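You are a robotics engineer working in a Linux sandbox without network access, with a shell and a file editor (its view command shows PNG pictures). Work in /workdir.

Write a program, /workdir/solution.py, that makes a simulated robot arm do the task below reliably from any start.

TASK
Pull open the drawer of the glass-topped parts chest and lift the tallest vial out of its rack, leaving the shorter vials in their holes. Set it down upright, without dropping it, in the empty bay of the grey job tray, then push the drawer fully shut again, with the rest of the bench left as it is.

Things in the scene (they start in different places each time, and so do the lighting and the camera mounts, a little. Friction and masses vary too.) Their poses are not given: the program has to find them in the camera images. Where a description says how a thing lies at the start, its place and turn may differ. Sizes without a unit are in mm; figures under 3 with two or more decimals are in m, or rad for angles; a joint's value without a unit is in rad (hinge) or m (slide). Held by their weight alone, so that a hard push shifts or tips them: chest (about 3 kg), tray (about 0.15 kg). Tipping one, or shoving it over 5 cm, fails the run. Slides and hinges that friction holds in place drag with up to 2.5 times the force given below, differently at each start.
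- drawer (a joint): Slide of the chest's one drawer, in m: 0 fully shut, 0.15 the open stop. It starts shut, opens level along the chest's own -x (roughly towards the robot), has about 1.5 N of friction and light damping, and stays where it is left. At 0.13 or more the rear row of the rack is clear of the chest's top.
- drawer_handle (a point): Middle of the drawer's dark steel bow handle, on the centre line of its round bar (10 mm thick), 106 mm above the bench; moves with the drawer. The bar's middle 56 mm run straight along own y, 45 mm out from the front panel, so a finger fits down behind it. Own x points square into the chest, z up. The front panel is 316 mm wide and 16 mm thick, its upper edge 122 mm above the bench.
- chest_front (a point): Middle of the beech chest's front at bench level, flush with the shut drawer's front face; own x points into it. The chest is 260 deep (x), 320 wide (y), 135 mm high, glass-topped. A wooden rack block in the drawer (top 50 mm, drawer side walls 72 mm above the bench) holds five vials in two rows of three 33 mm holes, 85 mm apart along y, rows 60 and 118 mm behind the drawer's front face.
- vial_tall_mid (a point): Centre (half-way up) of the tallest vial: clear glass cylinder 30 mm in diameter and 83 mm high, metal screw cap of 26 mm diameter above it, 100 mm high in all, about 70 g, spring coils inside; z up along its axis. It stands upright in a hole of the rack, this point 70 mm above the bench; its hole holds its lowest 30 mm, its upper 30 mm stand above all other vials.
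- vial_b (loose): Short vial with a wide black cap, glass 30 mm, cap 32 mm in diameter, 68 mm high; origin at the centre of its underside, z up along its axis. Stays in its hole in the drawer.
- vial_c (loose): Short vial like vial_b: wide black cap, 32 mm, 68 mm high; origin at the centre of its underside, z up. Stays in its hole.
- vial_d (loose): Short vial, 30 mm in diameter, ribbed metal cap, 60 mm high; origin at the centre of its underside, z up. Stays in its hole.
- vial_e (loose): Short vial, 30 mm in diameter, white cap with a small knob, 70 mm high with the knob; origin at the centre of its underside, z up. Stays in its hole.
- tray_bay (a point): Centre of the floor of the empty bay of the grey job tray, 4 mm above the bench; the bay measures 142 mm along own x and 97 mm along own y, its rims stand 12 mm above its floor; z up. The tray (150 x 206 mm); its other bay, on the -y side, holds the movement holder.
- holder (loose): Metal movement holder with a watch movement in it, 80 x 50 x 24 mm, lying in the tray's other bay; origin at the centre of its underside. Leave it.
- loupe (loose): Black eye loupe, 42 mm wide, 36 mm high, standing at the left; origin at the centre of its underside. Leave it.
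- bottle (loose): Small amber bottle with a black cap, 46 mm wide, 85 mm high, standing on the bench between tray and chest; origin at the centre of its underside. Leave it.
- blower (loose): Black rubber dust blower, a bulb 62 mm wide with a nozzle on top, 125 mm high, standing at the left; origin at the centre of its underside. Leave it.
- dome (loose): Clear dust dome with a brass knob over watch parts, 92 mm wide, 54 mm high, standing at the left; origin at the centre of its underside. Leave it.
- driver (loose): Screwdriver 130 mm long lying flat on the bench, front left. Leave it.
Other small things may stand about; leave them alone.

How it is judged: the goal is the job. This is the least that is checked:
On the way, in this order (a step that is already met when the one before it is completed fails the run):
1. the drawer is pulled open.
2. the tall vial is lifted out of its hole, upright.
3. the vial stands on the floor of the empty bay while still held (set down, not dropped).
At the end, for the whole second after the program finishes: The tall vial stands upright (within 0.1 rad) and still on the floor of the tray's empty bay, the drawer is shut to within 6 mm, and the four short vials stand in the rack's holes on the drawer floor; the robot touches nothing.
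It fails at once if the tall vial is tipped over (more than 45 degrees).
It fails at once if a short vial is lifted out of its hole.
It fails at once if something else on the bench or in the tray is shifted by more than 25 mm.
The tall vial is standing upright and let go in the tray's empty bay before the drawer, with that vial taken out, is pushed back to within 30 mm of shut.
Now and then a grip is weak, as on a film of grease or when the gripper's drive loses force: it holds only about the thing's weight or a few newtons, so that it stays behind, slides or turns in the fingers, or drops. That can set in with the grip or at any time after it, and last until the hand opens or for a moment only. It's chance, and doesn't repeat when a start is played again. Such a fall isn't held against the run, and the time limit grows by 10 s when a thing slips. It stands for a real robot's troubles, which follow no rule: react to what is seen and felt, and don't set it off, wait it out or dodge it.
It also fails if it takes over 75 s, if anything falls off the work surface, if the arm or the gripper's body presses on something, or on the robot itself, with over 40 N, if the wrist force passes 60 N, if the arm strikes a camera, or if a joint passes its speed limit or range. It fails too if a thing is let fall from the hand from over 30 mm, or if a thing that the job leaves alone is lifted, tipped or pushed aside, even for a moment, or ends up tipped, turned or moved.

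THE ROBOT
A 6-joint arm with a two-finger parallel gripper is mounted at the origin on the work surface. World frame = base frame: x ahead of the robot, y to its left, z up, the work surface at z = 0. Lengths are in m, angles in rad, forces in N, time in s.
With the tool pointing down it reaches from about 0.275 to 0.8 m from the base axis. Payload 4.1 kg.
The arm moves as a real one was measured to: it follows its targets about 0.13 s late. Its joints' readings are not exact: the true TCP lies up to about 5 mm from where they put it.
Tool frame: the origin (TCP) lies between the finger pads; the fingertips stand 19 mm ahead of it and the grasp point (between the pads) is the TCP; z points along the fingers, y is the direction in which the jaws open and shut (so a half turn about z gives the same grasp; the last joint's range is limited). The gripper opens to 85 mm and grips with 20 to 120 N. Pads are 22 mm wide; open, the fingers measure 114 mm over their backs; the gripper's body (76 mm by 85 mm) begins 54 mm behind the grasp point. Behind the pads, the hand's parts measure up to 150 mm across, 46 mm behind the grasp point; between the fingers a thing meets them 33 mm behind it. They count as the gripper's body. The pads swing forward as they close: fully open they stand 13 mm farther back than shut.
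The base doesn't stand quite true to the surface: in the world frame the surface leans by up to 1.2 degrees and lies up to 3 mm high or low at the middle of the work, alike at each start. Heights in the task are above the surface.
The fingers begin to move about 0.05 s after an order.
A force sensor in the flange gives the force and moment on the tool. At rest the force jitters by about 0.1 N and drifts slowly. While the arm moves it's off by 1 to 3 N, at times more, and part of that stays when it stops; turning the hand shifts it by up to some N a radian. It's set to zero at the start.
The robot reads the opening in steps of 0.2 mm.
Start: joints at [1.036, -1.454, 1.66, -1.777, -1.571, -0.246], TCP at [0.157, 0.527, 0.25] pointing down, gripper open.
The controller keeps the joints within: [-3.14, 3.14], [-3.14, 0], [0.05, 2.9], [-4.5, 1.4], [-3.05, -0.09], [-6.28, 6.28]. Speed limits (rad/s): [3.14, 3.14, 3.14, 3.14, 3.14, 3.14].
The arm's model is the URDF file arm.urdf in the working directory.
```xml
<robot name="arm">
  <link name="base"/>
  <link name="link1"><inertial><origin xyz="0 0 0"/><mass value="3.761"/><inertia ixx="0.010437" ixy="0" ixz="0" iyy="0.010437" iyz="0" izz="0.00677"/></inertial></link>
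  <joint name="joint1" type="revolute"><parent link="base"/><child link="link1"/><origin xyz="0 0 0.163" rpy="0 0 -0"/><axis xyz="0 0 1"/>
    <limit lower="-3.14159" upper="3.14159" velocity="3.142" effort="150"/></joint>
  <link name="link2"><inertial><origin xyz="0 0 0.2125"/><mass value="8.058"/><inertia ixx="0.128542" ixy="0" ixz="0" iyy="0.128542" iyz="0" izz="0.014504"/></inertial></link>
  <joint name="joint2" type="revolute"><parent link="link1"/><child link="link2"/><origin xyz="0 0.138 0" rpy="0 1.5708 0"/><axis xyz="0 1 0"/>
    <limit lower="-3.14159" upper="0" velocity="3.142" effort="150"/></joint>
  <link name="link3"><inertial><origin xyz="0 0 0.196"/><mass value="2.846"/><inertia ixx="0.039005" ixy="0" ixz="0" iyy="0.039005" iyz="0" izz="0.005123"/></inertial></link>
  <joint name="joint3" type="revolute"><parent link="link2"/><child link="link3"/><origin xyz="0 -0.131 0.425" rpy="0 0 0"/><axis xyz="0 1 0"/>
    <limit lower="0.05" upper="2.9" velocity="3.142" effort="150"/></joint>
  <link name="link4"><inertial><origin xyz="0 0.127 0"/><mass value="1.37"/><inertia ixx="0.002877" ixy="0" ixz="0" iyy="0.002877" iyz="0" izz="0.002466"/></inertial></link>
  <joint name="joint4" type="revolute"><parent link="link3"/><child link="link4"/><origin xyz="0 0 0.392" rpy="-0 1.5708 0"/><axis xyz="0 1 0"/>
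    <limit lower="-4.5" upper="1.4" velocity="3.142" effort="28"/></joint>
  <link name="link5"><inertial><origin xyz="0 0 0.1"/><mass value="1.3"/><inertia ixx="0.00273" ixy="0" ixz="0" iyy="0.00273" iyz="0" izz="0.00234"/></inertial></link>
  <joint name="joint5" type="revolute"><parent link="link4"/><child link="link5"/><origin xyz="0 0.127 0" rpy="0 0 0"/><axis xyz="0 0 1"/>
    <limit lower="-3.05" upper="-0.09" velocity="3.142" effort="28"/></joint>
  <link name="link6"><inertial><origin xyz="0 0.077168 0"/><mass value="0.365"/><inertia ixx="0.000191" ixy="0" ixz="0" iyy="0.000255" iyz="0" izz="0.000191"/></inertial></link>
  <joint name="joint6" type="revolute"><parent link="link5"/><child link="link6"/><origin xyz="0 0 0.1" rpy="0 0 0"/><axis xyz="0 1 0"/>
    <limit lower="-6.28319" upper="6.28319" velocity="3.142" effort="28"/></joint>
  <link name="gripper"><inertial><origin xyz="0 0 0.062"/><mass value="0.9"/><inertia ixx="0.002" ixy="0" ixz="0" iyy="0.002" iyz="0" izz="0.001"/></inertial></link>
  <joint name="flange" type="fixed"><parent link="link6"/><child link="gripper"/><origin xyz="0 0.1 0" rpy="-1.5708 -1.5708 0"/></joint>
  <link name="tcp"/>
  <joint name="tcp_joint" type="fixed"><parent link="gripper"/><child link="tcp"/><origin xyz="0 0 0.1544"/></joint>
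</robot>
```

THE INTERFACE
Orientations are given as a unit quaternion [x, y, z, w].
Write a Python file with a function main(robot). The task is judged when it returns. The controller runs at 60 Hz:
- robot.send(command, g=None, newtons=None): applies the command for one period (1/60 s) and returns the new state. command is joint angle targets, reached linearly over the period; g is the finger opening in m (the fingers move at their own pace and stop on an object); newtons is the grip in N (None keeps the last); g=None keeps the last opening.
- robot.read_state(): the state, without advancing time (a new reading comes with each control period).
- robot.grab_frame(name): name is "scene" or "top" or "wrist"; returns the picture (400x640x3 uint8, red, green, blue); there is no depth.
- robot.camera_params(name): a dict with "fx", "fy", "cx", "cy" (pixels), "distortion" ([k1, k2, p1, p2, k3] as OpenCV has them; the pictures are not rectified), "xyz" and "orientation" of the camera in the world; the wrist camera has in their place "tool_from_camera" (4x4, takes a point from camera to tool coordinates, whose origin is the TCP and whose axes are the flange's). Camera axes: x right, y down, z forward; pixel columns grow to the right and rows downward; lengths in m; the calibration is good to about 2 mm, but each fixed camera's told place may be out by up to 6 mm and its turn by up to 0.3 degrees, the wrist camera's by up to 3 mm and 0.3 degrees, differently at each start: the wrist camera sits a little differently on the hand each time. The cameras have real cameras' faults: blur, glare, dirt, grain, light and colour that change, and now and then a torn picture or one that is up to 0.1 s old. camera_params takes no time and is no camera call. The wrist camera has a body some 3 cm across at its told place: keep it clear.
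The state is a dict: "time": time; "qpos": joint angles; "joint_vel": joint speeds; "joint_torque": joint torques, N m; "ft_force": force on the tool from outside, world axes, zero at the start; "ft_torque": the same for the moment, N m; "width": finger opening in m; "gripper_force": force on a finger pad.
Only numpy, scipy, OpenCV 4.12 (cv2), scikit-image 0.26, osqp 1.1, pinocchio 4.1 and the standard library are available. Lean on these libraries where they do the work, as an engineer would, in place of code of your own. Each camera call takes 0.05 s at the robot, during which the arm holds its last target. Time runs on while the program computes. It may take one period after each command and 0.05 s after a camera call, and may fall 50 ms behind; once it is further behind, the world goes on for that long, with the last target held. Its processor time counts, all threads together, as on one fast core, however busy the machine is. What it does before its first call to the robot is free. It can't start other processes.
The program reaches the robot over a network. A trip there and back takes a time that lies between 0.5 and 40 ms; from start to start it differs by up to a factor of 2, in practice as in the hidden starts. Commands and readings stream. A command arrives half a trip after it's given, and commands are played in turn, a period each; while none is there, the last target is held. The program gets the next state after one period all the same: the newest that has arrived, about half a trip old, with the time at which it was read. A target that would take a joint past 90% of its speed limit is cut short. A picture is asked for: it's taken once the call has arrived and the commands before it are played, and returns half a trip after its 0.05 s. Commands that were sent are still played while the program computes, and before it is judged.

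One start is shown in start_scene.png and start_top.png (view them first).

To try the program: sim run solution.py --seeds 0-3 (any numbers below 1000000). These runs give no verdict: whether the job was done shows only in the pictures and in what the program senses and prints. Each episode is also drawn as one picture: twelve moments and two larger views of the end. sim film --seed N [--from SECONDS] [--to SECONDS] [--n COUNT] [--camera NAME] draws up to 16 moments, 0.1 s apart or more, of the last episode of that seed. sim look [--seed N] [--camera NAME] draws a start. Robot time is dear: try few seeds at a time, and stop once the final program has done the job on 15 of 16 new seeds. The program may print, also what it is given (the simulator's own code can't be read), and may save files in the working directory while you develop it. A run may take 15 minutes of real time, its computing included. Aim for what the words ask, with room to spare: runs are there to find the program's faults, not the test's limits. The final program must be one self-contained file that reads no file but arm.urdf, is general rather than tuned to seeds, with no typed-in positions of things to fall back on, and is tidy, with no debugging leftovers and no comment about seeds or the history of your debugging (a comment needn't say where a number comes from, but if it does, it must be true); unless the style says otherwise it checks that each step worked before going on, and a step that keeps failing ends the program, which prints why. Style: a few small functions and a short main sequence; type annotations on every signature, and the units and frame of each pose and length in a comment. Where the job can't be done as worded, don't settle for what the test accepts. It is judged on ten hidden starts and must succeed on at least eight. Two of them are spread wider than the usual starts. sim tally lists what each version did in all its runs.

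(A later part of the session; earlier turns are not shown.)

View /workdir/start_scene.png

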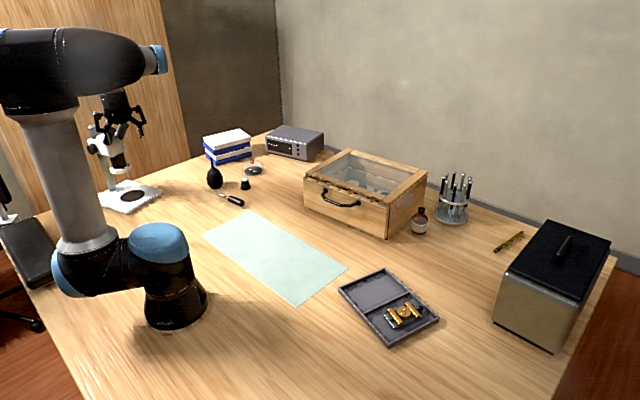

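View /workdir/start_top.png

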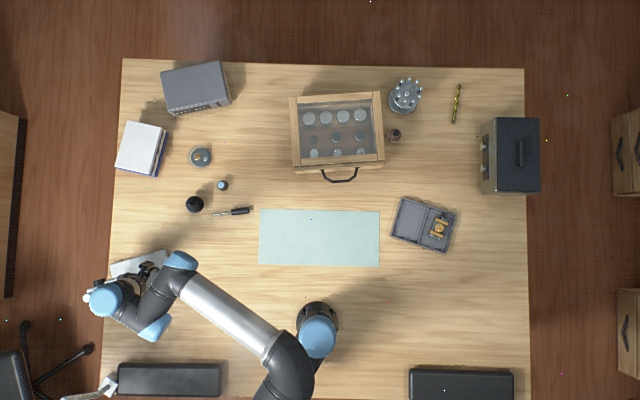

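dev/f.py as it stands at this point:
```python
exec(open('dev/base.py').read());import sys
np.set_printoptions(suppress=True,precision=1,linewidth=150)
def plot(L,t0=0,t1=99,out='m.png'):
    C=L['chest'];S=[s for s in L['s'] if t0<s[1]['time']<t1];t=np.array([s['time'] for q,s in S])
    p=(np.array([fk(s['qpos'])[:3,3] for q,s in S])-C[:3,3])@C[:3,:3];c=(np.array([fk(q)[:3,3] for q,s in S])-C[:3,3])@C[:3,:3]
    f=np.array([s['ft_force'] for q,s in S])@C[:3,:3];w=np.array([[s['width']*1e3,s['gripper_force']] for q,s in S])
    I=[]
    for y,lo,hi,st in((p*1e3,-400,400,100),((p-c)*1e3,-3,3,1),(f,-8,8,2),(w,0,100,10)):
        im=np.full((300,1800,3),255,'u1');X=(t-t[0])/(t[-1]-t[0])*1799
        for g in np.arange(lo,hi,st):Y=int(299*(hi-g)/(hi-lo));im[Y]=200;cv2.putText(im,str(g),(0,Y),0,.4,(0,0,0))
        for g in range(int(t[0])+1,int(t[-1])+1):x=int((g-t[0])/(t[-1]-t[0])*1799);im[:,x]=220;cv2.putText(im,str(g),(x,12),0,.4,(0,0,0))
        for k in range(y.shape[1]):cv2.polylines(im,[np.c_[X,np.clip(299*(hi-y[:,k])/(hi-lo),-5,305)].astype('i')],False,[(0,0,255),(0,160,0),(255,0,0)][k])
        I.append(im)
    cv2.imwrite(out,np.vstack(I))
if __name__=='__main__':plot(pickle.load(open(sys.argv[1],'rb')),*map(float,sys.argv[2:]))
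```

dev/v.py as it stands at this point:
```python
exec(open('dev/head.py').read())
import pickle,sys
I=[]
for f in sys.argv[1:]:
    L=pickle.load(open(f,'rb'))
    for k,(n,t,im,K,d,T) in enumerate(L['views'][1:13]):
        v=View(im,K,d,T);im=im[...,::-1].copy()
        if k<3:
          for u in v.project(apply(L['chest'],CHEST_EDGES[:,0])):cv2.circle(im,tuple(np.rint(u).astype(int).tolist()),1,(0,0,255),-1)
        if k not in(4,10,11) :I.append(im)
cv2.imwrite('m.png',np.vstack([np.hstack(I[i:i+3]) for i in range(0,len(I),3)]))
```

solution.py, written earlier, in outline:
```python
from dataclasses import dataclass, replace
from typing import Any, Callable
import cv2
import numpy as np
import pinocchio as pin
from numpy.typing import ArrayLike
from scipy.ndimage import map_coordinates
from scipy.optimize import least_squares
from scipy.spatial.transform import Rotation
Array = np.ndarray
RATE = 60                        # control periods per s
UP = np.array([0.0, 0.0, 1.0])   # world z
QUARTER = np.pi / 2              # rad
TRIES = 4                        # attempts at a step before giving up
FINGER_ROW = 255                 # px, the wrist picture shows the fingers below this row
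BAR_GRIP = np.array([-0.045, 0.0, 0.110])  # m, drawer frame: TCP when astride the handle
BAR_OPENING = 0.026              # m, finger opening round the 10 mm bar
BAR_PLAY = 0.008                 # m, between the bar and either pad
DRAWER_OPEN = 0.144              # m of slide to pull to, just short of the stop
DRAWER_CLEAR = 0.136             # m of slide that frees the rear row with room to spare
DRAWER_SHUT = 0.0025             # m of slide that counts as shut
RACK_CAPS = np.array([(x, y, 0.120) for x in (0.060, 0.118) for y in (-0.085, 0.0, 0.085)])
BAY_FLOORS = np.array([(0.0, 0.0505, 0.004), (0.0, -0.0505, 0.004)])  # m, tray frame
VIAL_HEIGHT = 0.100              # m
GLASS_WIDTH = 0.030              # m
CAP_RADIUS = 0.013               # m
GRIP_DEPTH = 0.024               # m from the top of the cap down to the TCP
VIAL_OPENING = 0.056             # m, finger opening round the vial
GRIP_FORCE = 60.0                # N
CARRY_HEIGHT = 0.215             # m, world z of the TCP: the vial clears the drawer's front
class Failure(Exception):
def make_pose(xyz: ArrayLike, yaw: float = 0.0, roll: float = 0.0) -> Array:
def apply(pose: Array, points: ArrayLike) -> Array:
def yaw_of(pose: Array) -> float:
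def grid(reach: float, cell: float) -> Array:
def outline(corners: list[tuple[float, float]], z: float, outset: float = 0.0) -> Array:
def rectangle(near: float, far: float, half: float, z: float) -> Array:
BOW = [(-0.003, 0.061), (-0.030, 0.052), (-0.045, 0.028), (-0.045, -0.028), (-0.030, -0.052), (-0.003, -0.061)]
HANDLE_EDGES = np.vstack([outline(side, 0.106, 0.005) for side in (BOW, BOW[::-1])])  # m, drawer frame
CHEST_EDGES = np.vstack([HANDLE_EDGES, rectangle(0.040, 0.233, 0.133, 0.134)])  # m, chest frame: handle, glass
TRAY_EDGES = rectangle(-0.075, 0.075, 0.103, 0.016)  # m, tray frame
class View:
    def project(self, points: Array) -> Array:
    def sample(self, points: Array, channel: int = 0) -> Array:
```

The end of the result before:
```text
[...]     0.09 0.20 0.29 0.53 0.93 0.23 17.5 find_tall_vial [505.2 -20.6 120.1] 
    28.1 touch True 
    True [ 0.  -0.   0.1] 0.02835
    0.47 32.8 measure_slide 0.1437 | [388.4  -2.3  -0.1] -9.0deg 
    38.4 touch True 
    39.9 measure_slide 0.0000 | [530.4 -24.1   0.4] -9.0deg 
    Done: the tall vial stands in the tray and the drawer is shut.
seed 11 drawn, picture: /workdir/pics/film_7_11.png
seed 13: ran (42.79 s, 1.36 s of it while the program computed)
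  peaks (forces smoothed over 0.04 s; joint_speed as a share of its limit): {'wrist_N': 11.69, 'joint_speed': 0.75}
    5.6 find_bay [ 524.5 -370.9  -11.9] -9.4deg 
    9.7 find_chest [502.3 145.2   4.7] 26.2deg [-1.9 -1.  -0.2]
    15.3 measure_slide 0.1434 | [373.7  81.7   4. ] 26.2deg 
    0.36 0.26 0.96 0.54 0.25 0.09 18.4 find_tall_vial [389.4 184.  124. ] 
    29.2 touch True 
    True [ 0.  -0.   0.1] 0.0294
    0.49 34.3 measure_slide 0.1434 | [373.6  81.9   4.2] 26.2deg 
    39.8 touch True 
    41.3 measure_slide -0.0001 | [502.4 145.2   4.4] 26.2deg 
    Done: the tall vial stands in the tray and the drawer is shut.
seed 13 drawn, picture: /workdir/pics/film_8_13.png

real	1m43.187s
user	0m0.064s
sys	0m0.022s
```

```bash
cd /workdir; cat > dev/v.py <<'E'
import cv2,numpy as np,pickle,sys
I=[];a,b=map(int,sys.argv[1:3])
for f in sys.argv[3:]:
    L=pickle.load(open(f'data/s{f}.pkl','rb'))
    for k,v in list(enumerate(L['views']))[a:b]:
        im=v[1][...,::-1].copy();cv2.putText(im,f'{f} #{k} {v[0]:.1f}',(5,20),0,.7,(0,0,255),2);I.append(cv2.resize(im,None,fx=.75,fy=.75,interpolation=cv2.INTER_AREA))
while len(I)%4:I.append(I[0]*0)
cv2.imwrite('m.png',np.vstack([np.hstack(I[i:i+4]) for i in range(0,len(I),4)]))
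E
python3 dev/f.py data/s2.pkl 17 41; cp m.png m2.png; python3 dev/v.py 6 14 2 11 13
```

View /workdir/m.png

View /workdir/m2.png

View /workdir/pics/film_8_13.png

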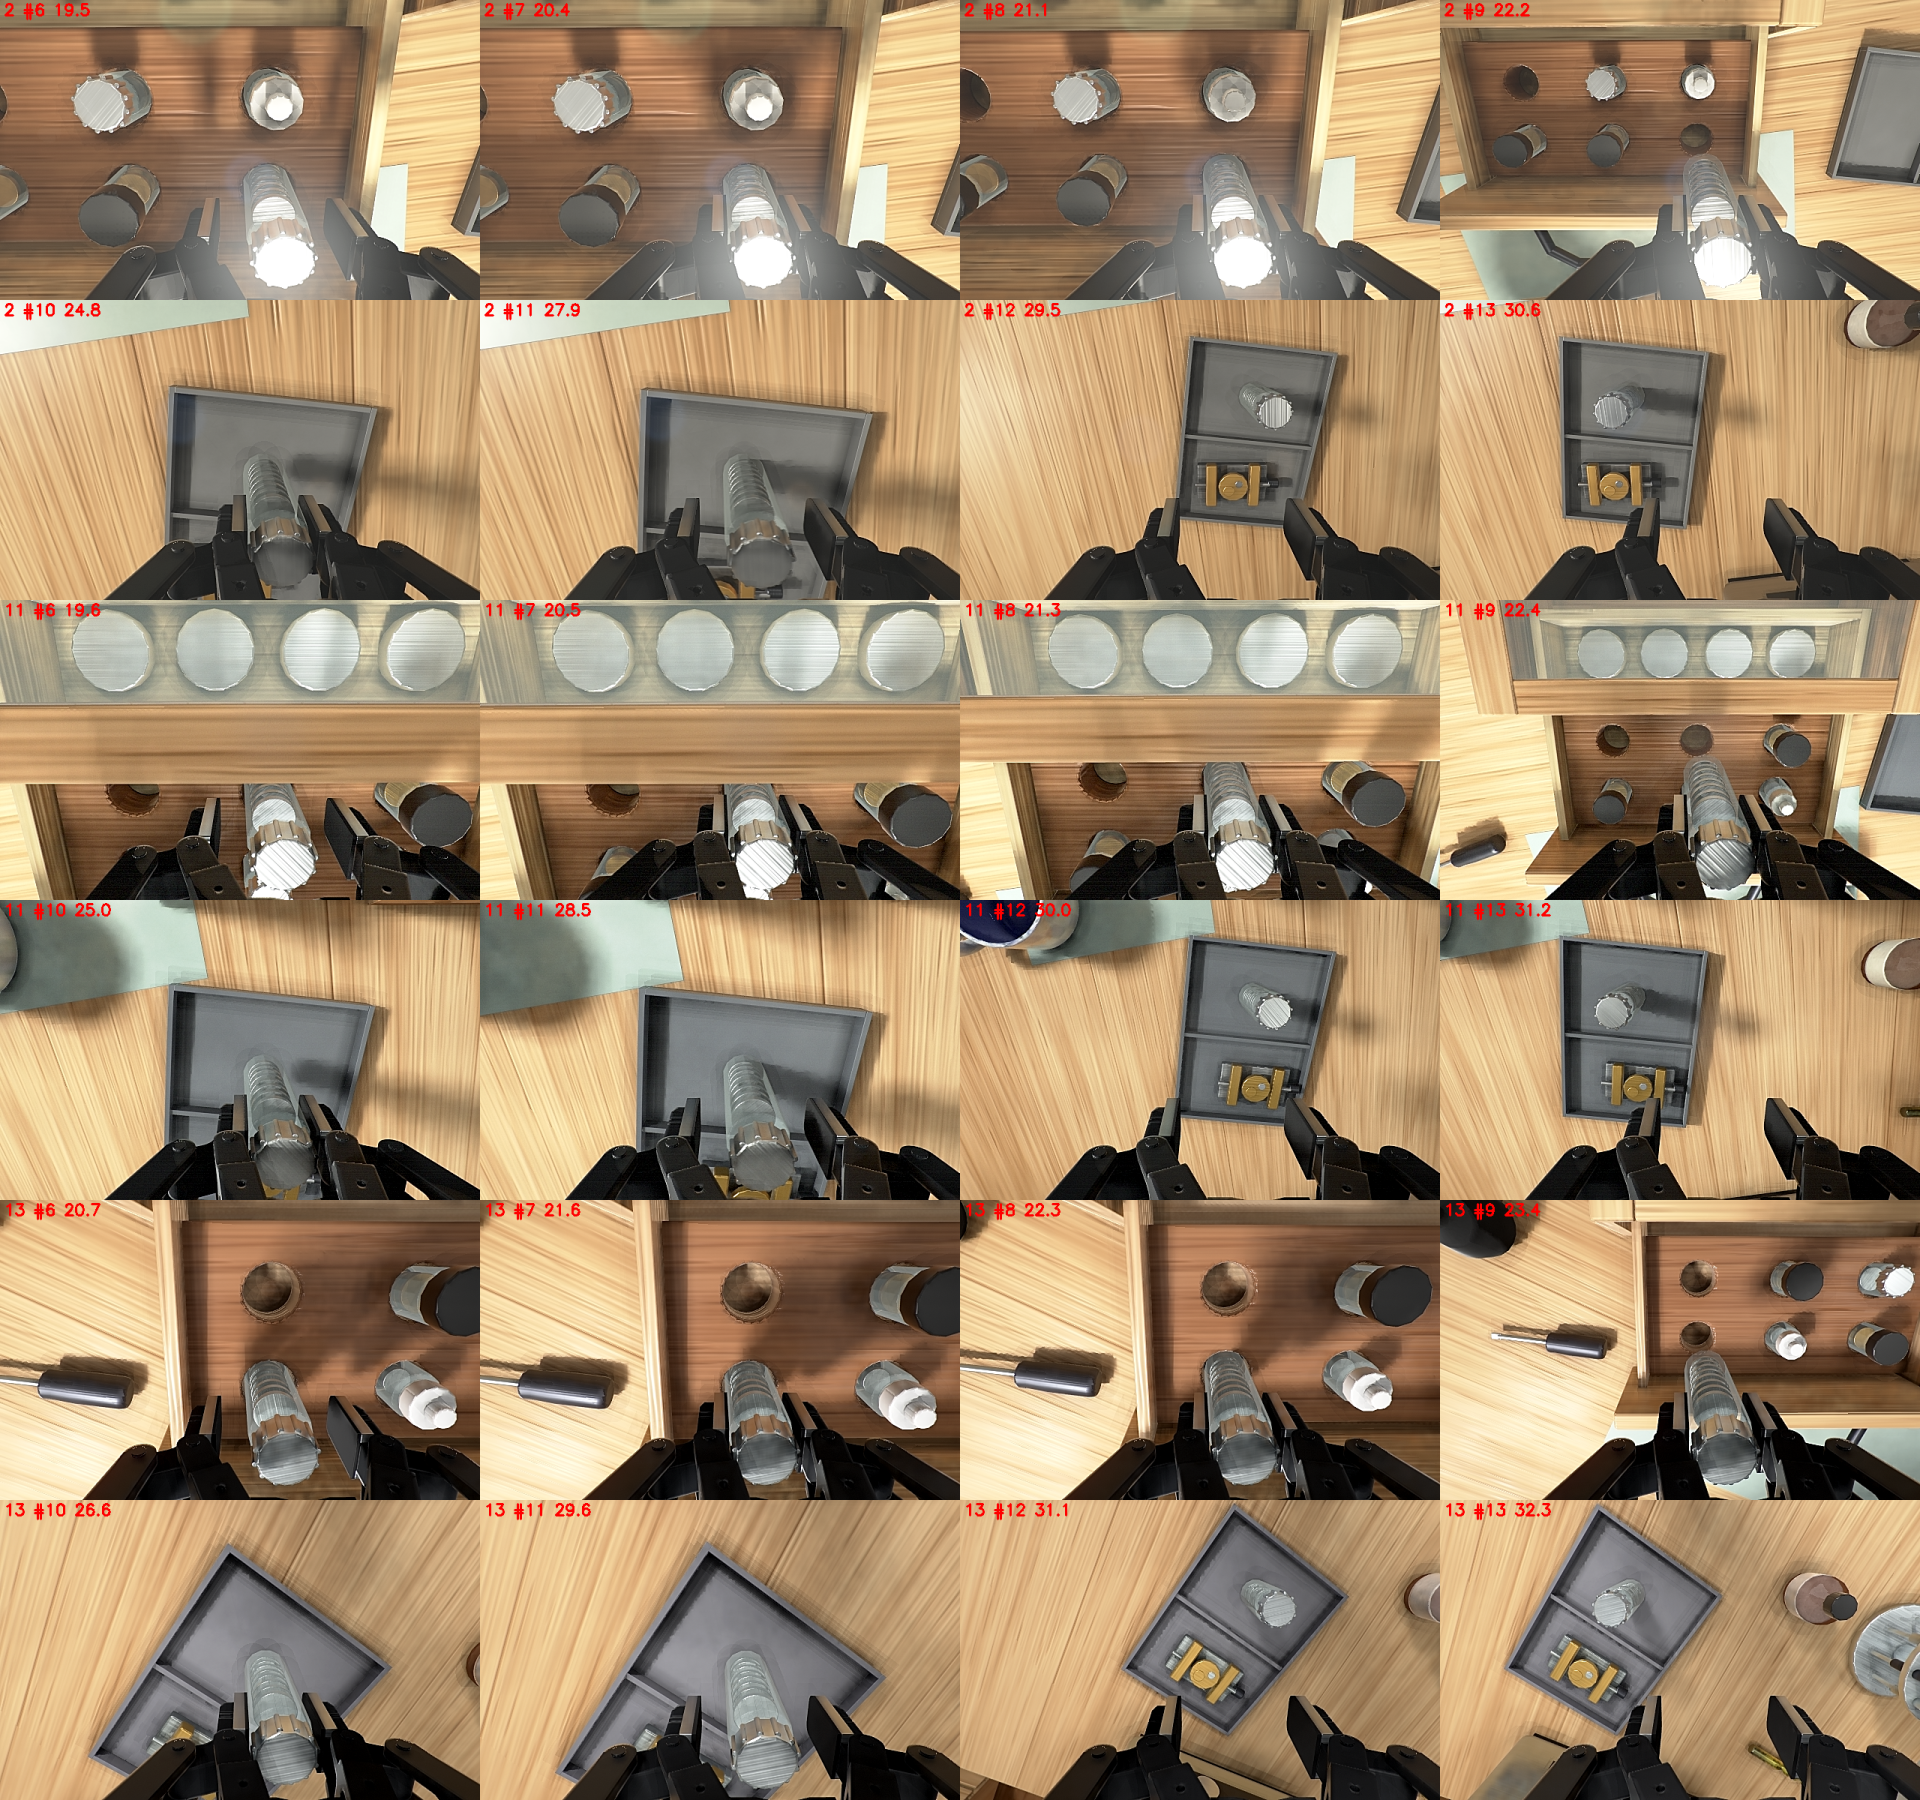

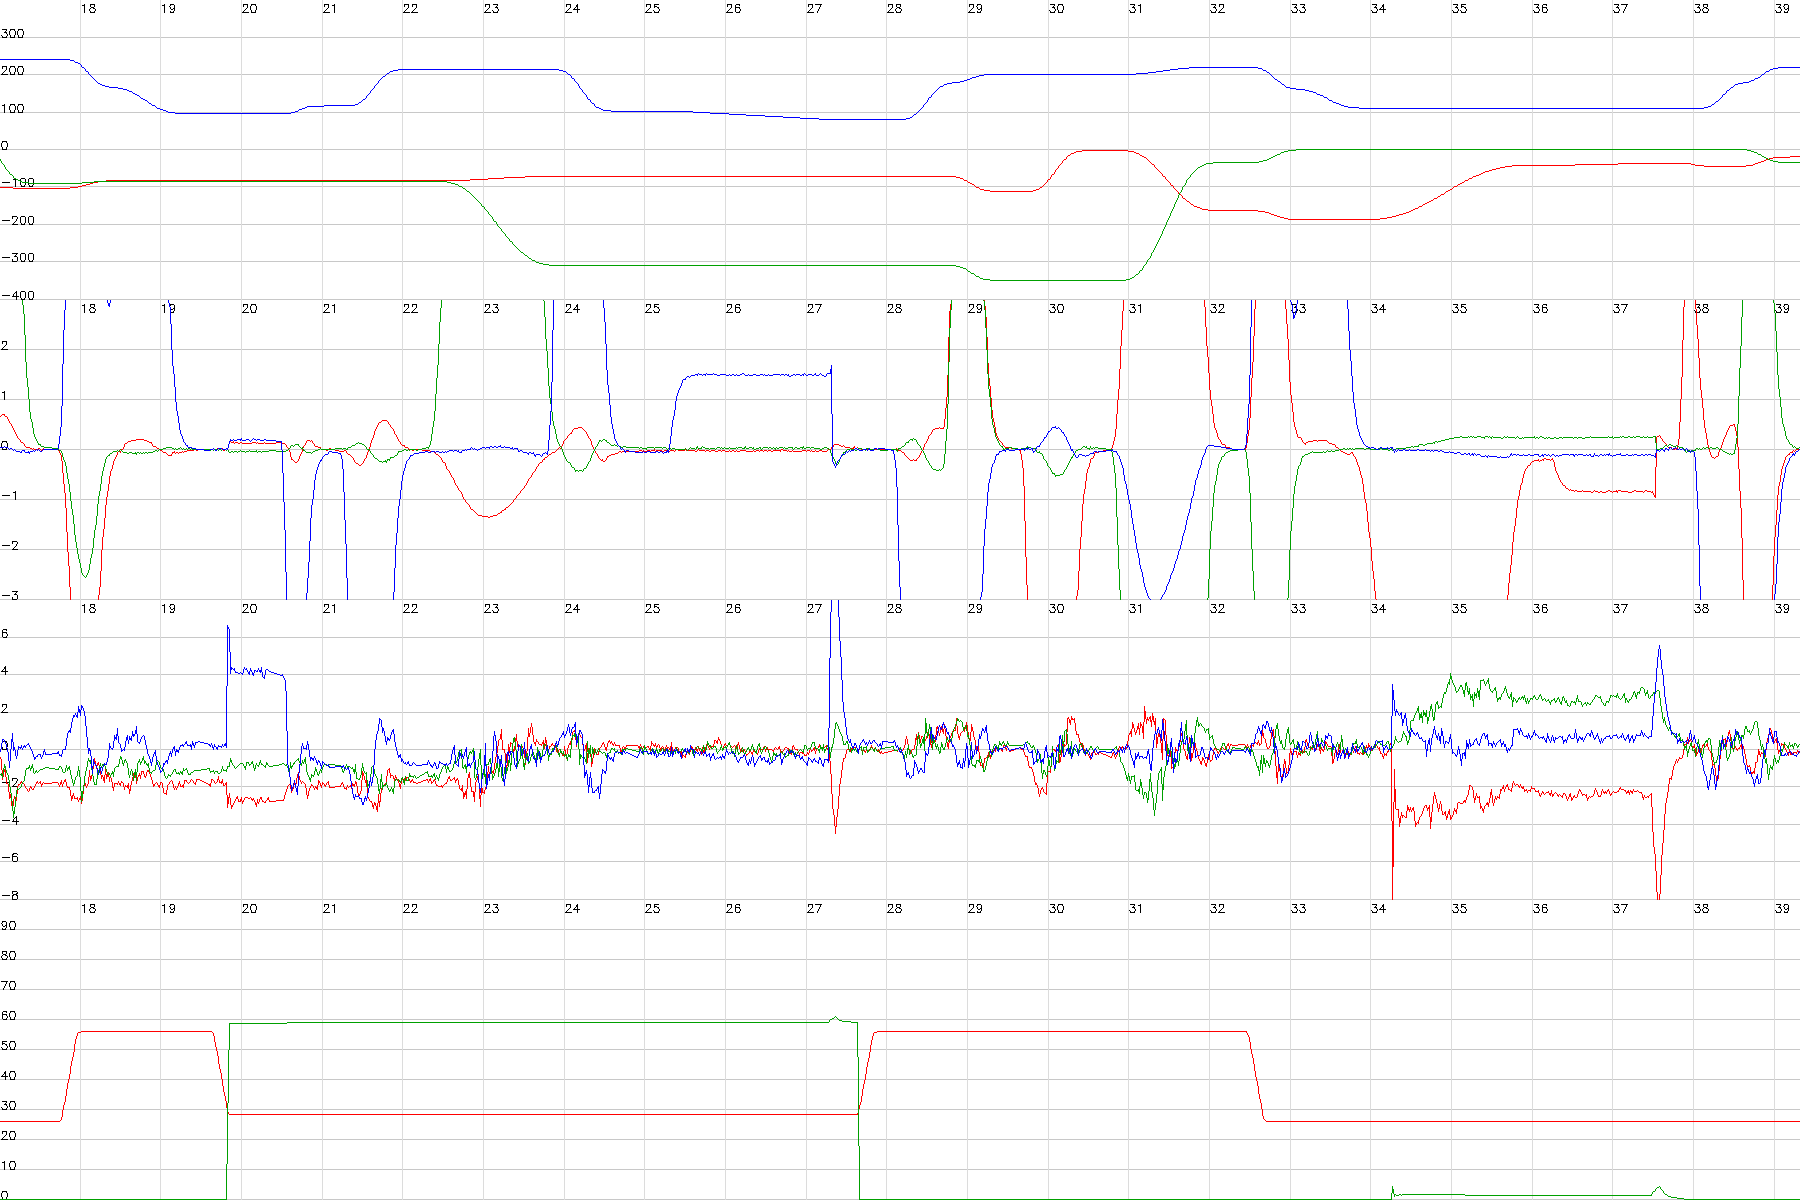

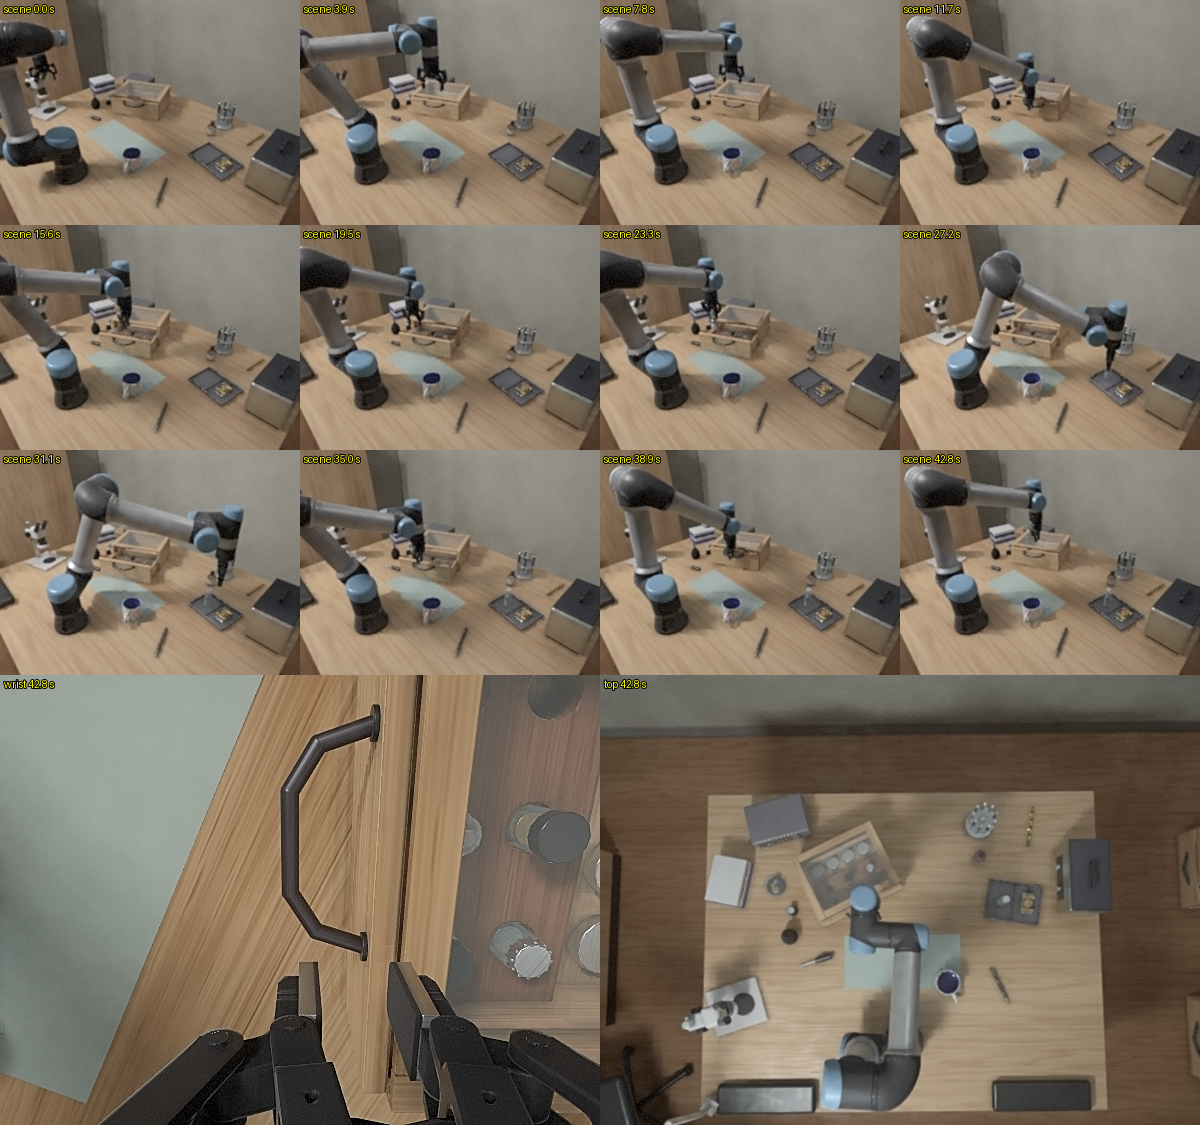

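```bash
cd /workdir; cat > dev/t2.py <<'E'
import sys;sys.path.insert(0,'.')
from solution import *
import pickle
np.set_printoptions(suppress=True,precision=1,linewidth=190)
for s in (2,11,13):
    L=pickle.load(open(f'data/s{s}.pkl','rb'))
    V=[View(develop([v[1]],v[2]),v[2],v[3]) for v in L['views']]
    bay=L['calls'][0][3];g=bay@make_pose(-BAY_FLOORS[0]);g[2,3]=0
    v=V[0];im=v.image[:255].copy();im[...,0]-=im[...,2]
    print('tray',locate([replace(v,image=im)],TRAY_EDGES,g,.03,'t')[0][:3,3]*1e3,g[:2,3]*1e3,'felt',L['views'][11][4][2,3]*1e3-80)
    for k in range(6,13):
        T=L['views'][k][4];sag=np.arange(-.008,.04,.002)
        c=T[:3,3]+(GRIP_DEPTH-sag)[:,None,None]*UP+grid(.003,.001).reshape(-1,3)
        sc=cap_scores([V[k]],c.reshape(-1,3)).reshape(len(sag),-1);i=np.unravel_index(sc.argmax(),sc.shape)
        print(k,apply(np.linalg.inv(T),c[i])*1e3,(sc.max(1)*100).astype(int))
E
python3 dev/t2.py
```

```text
tray [ 384.9 -373.6    0.3] [ 386.2 -374.2] felt 1.0648682015912527
6 [ -0.  -0. -22.] [30 49 59 86 90 91 88 81 54 45 30 22 20 22 23 23 29 34 39 38 36 32 30 28]
7 [ -3.    0.4 -18. ] [24 40 55 77 78 80 87 87 61 46 33 22 20 21 21 20 24 32 36 35 36 38 36 34]
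8 [ -3.    0.4 -18. ] [25 42 58 77 79 81 87 88 61 45 32 23 22 25 26 25 31 34 38 37 38 38 36 34]
9 [ -2.    0.3 -20. ] [30 48 55 64 68 73 86 84 64 47 35 26 30 32 30 29 32 34 37 35 33 36 34 32]
10 [ -2.    0.3 -18. ] [33 29 28 34 61 69 65 71 71 48 42 30 41 39 34 32 29 33 27 31 35 32 29 26]
11 [ -0.3  -2.  -22. ] [19 23 34 51 54 68 67 67 41 24  4  9 11 15 11 10 11 12 12 17 16 15 10 18]
12 [-1.3 -1.9 14. ] [18  9 15 14 18 13  8 15 15 18 20 18 15 12  6 15 20 26 32 35 35 38 43 45]
tray [ 416.6 -335.6   -0.7] [ 419.4 -336.6] felt -0.6896295963911712
6 [  0.  -0. -24.] [45 56 65 74 87 86 82 67 58 42 39 40 36 34 44 38 39 47 52 52 47 52 53 56]
7 [ -2.9   0.5 -20. ] [43 57 67 69 82 87 87 67 55 46 52 41 39 40 47 41 40 50 48 53 52 49 54 57]
8 [ -3.    0.5 -20. ] [42 61 77 75 83 94 95 66 57 48 49 41 39 41 46 40 40 49 47 49 51 51 54 54]
9 [  1.1   0.8 -28. ] [41 55 71 62 62 63 56 64 58 50 58 43 45 42 52 45 46 46 44 41 32 36 44 42]
10 [ -3.1  -0.5 -18. ] [37 35 45 66 63 78 71 78 58 56 48 31 43 38 32 36 34 44 42 43 43 39 33 25]
11 [ -1.3  -1.8 -22. ] [38 35 49 62 66 74 72 44 29 16  3 13  7 14 12 23 22 29 25 22 27 23 16 15]
12 [2.4 2.7 4. ] [13 13 14 12 15 16 22 21 18 19 20 19 23 24 19 14 22 27 31 31 27 25 23 15]
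tray [ 519.4 -420.6    2.2] [ 516.3 -420.7] felt -0.6818306202945763
6 [  2.2  -0.  -28. ] [46 92 97 96 94 91 88 81 53 29 15 29 36 43 39 46 54 62 58 54 45 46 41 31]
7 [  0.4  -0.9 -24. ] [33 77 87 91 91 90 86 83 64 38 34 47 48 50 46 42 44 44 40 36 29 27 22 23]
8 [  3.6  -0.5 -28. ] [31 72 92 90 91 90 86 82 65 38 38 37 42 47 43 44 43 41 42 35 35 33 29 23]
9 [ -0.  -0. -22.] [46 52 51 54 67 71 65 61 59 35 42 36 41 38 45 46 48 40 37 38 32 44 43 33]
10 [  3.6  -0.5 -28. ] [46 64 94 93 91 91 90 79 57 45 46 30 31 29 27 35 47 46 41 43 33 32 28 22]
11 [ -0.5  -1.3 -26. ] [67 76 75 81 77 80 72 38 17 20 21 20 24 21 44 44 39 36 34 29 25 22 25 31]
12 [  2.2  -0.  -30. ] [25 38 31 24 30 18 33 33 25 23 26 15 13 16 19 15 16 17 22 24 25 26 22 33]
```

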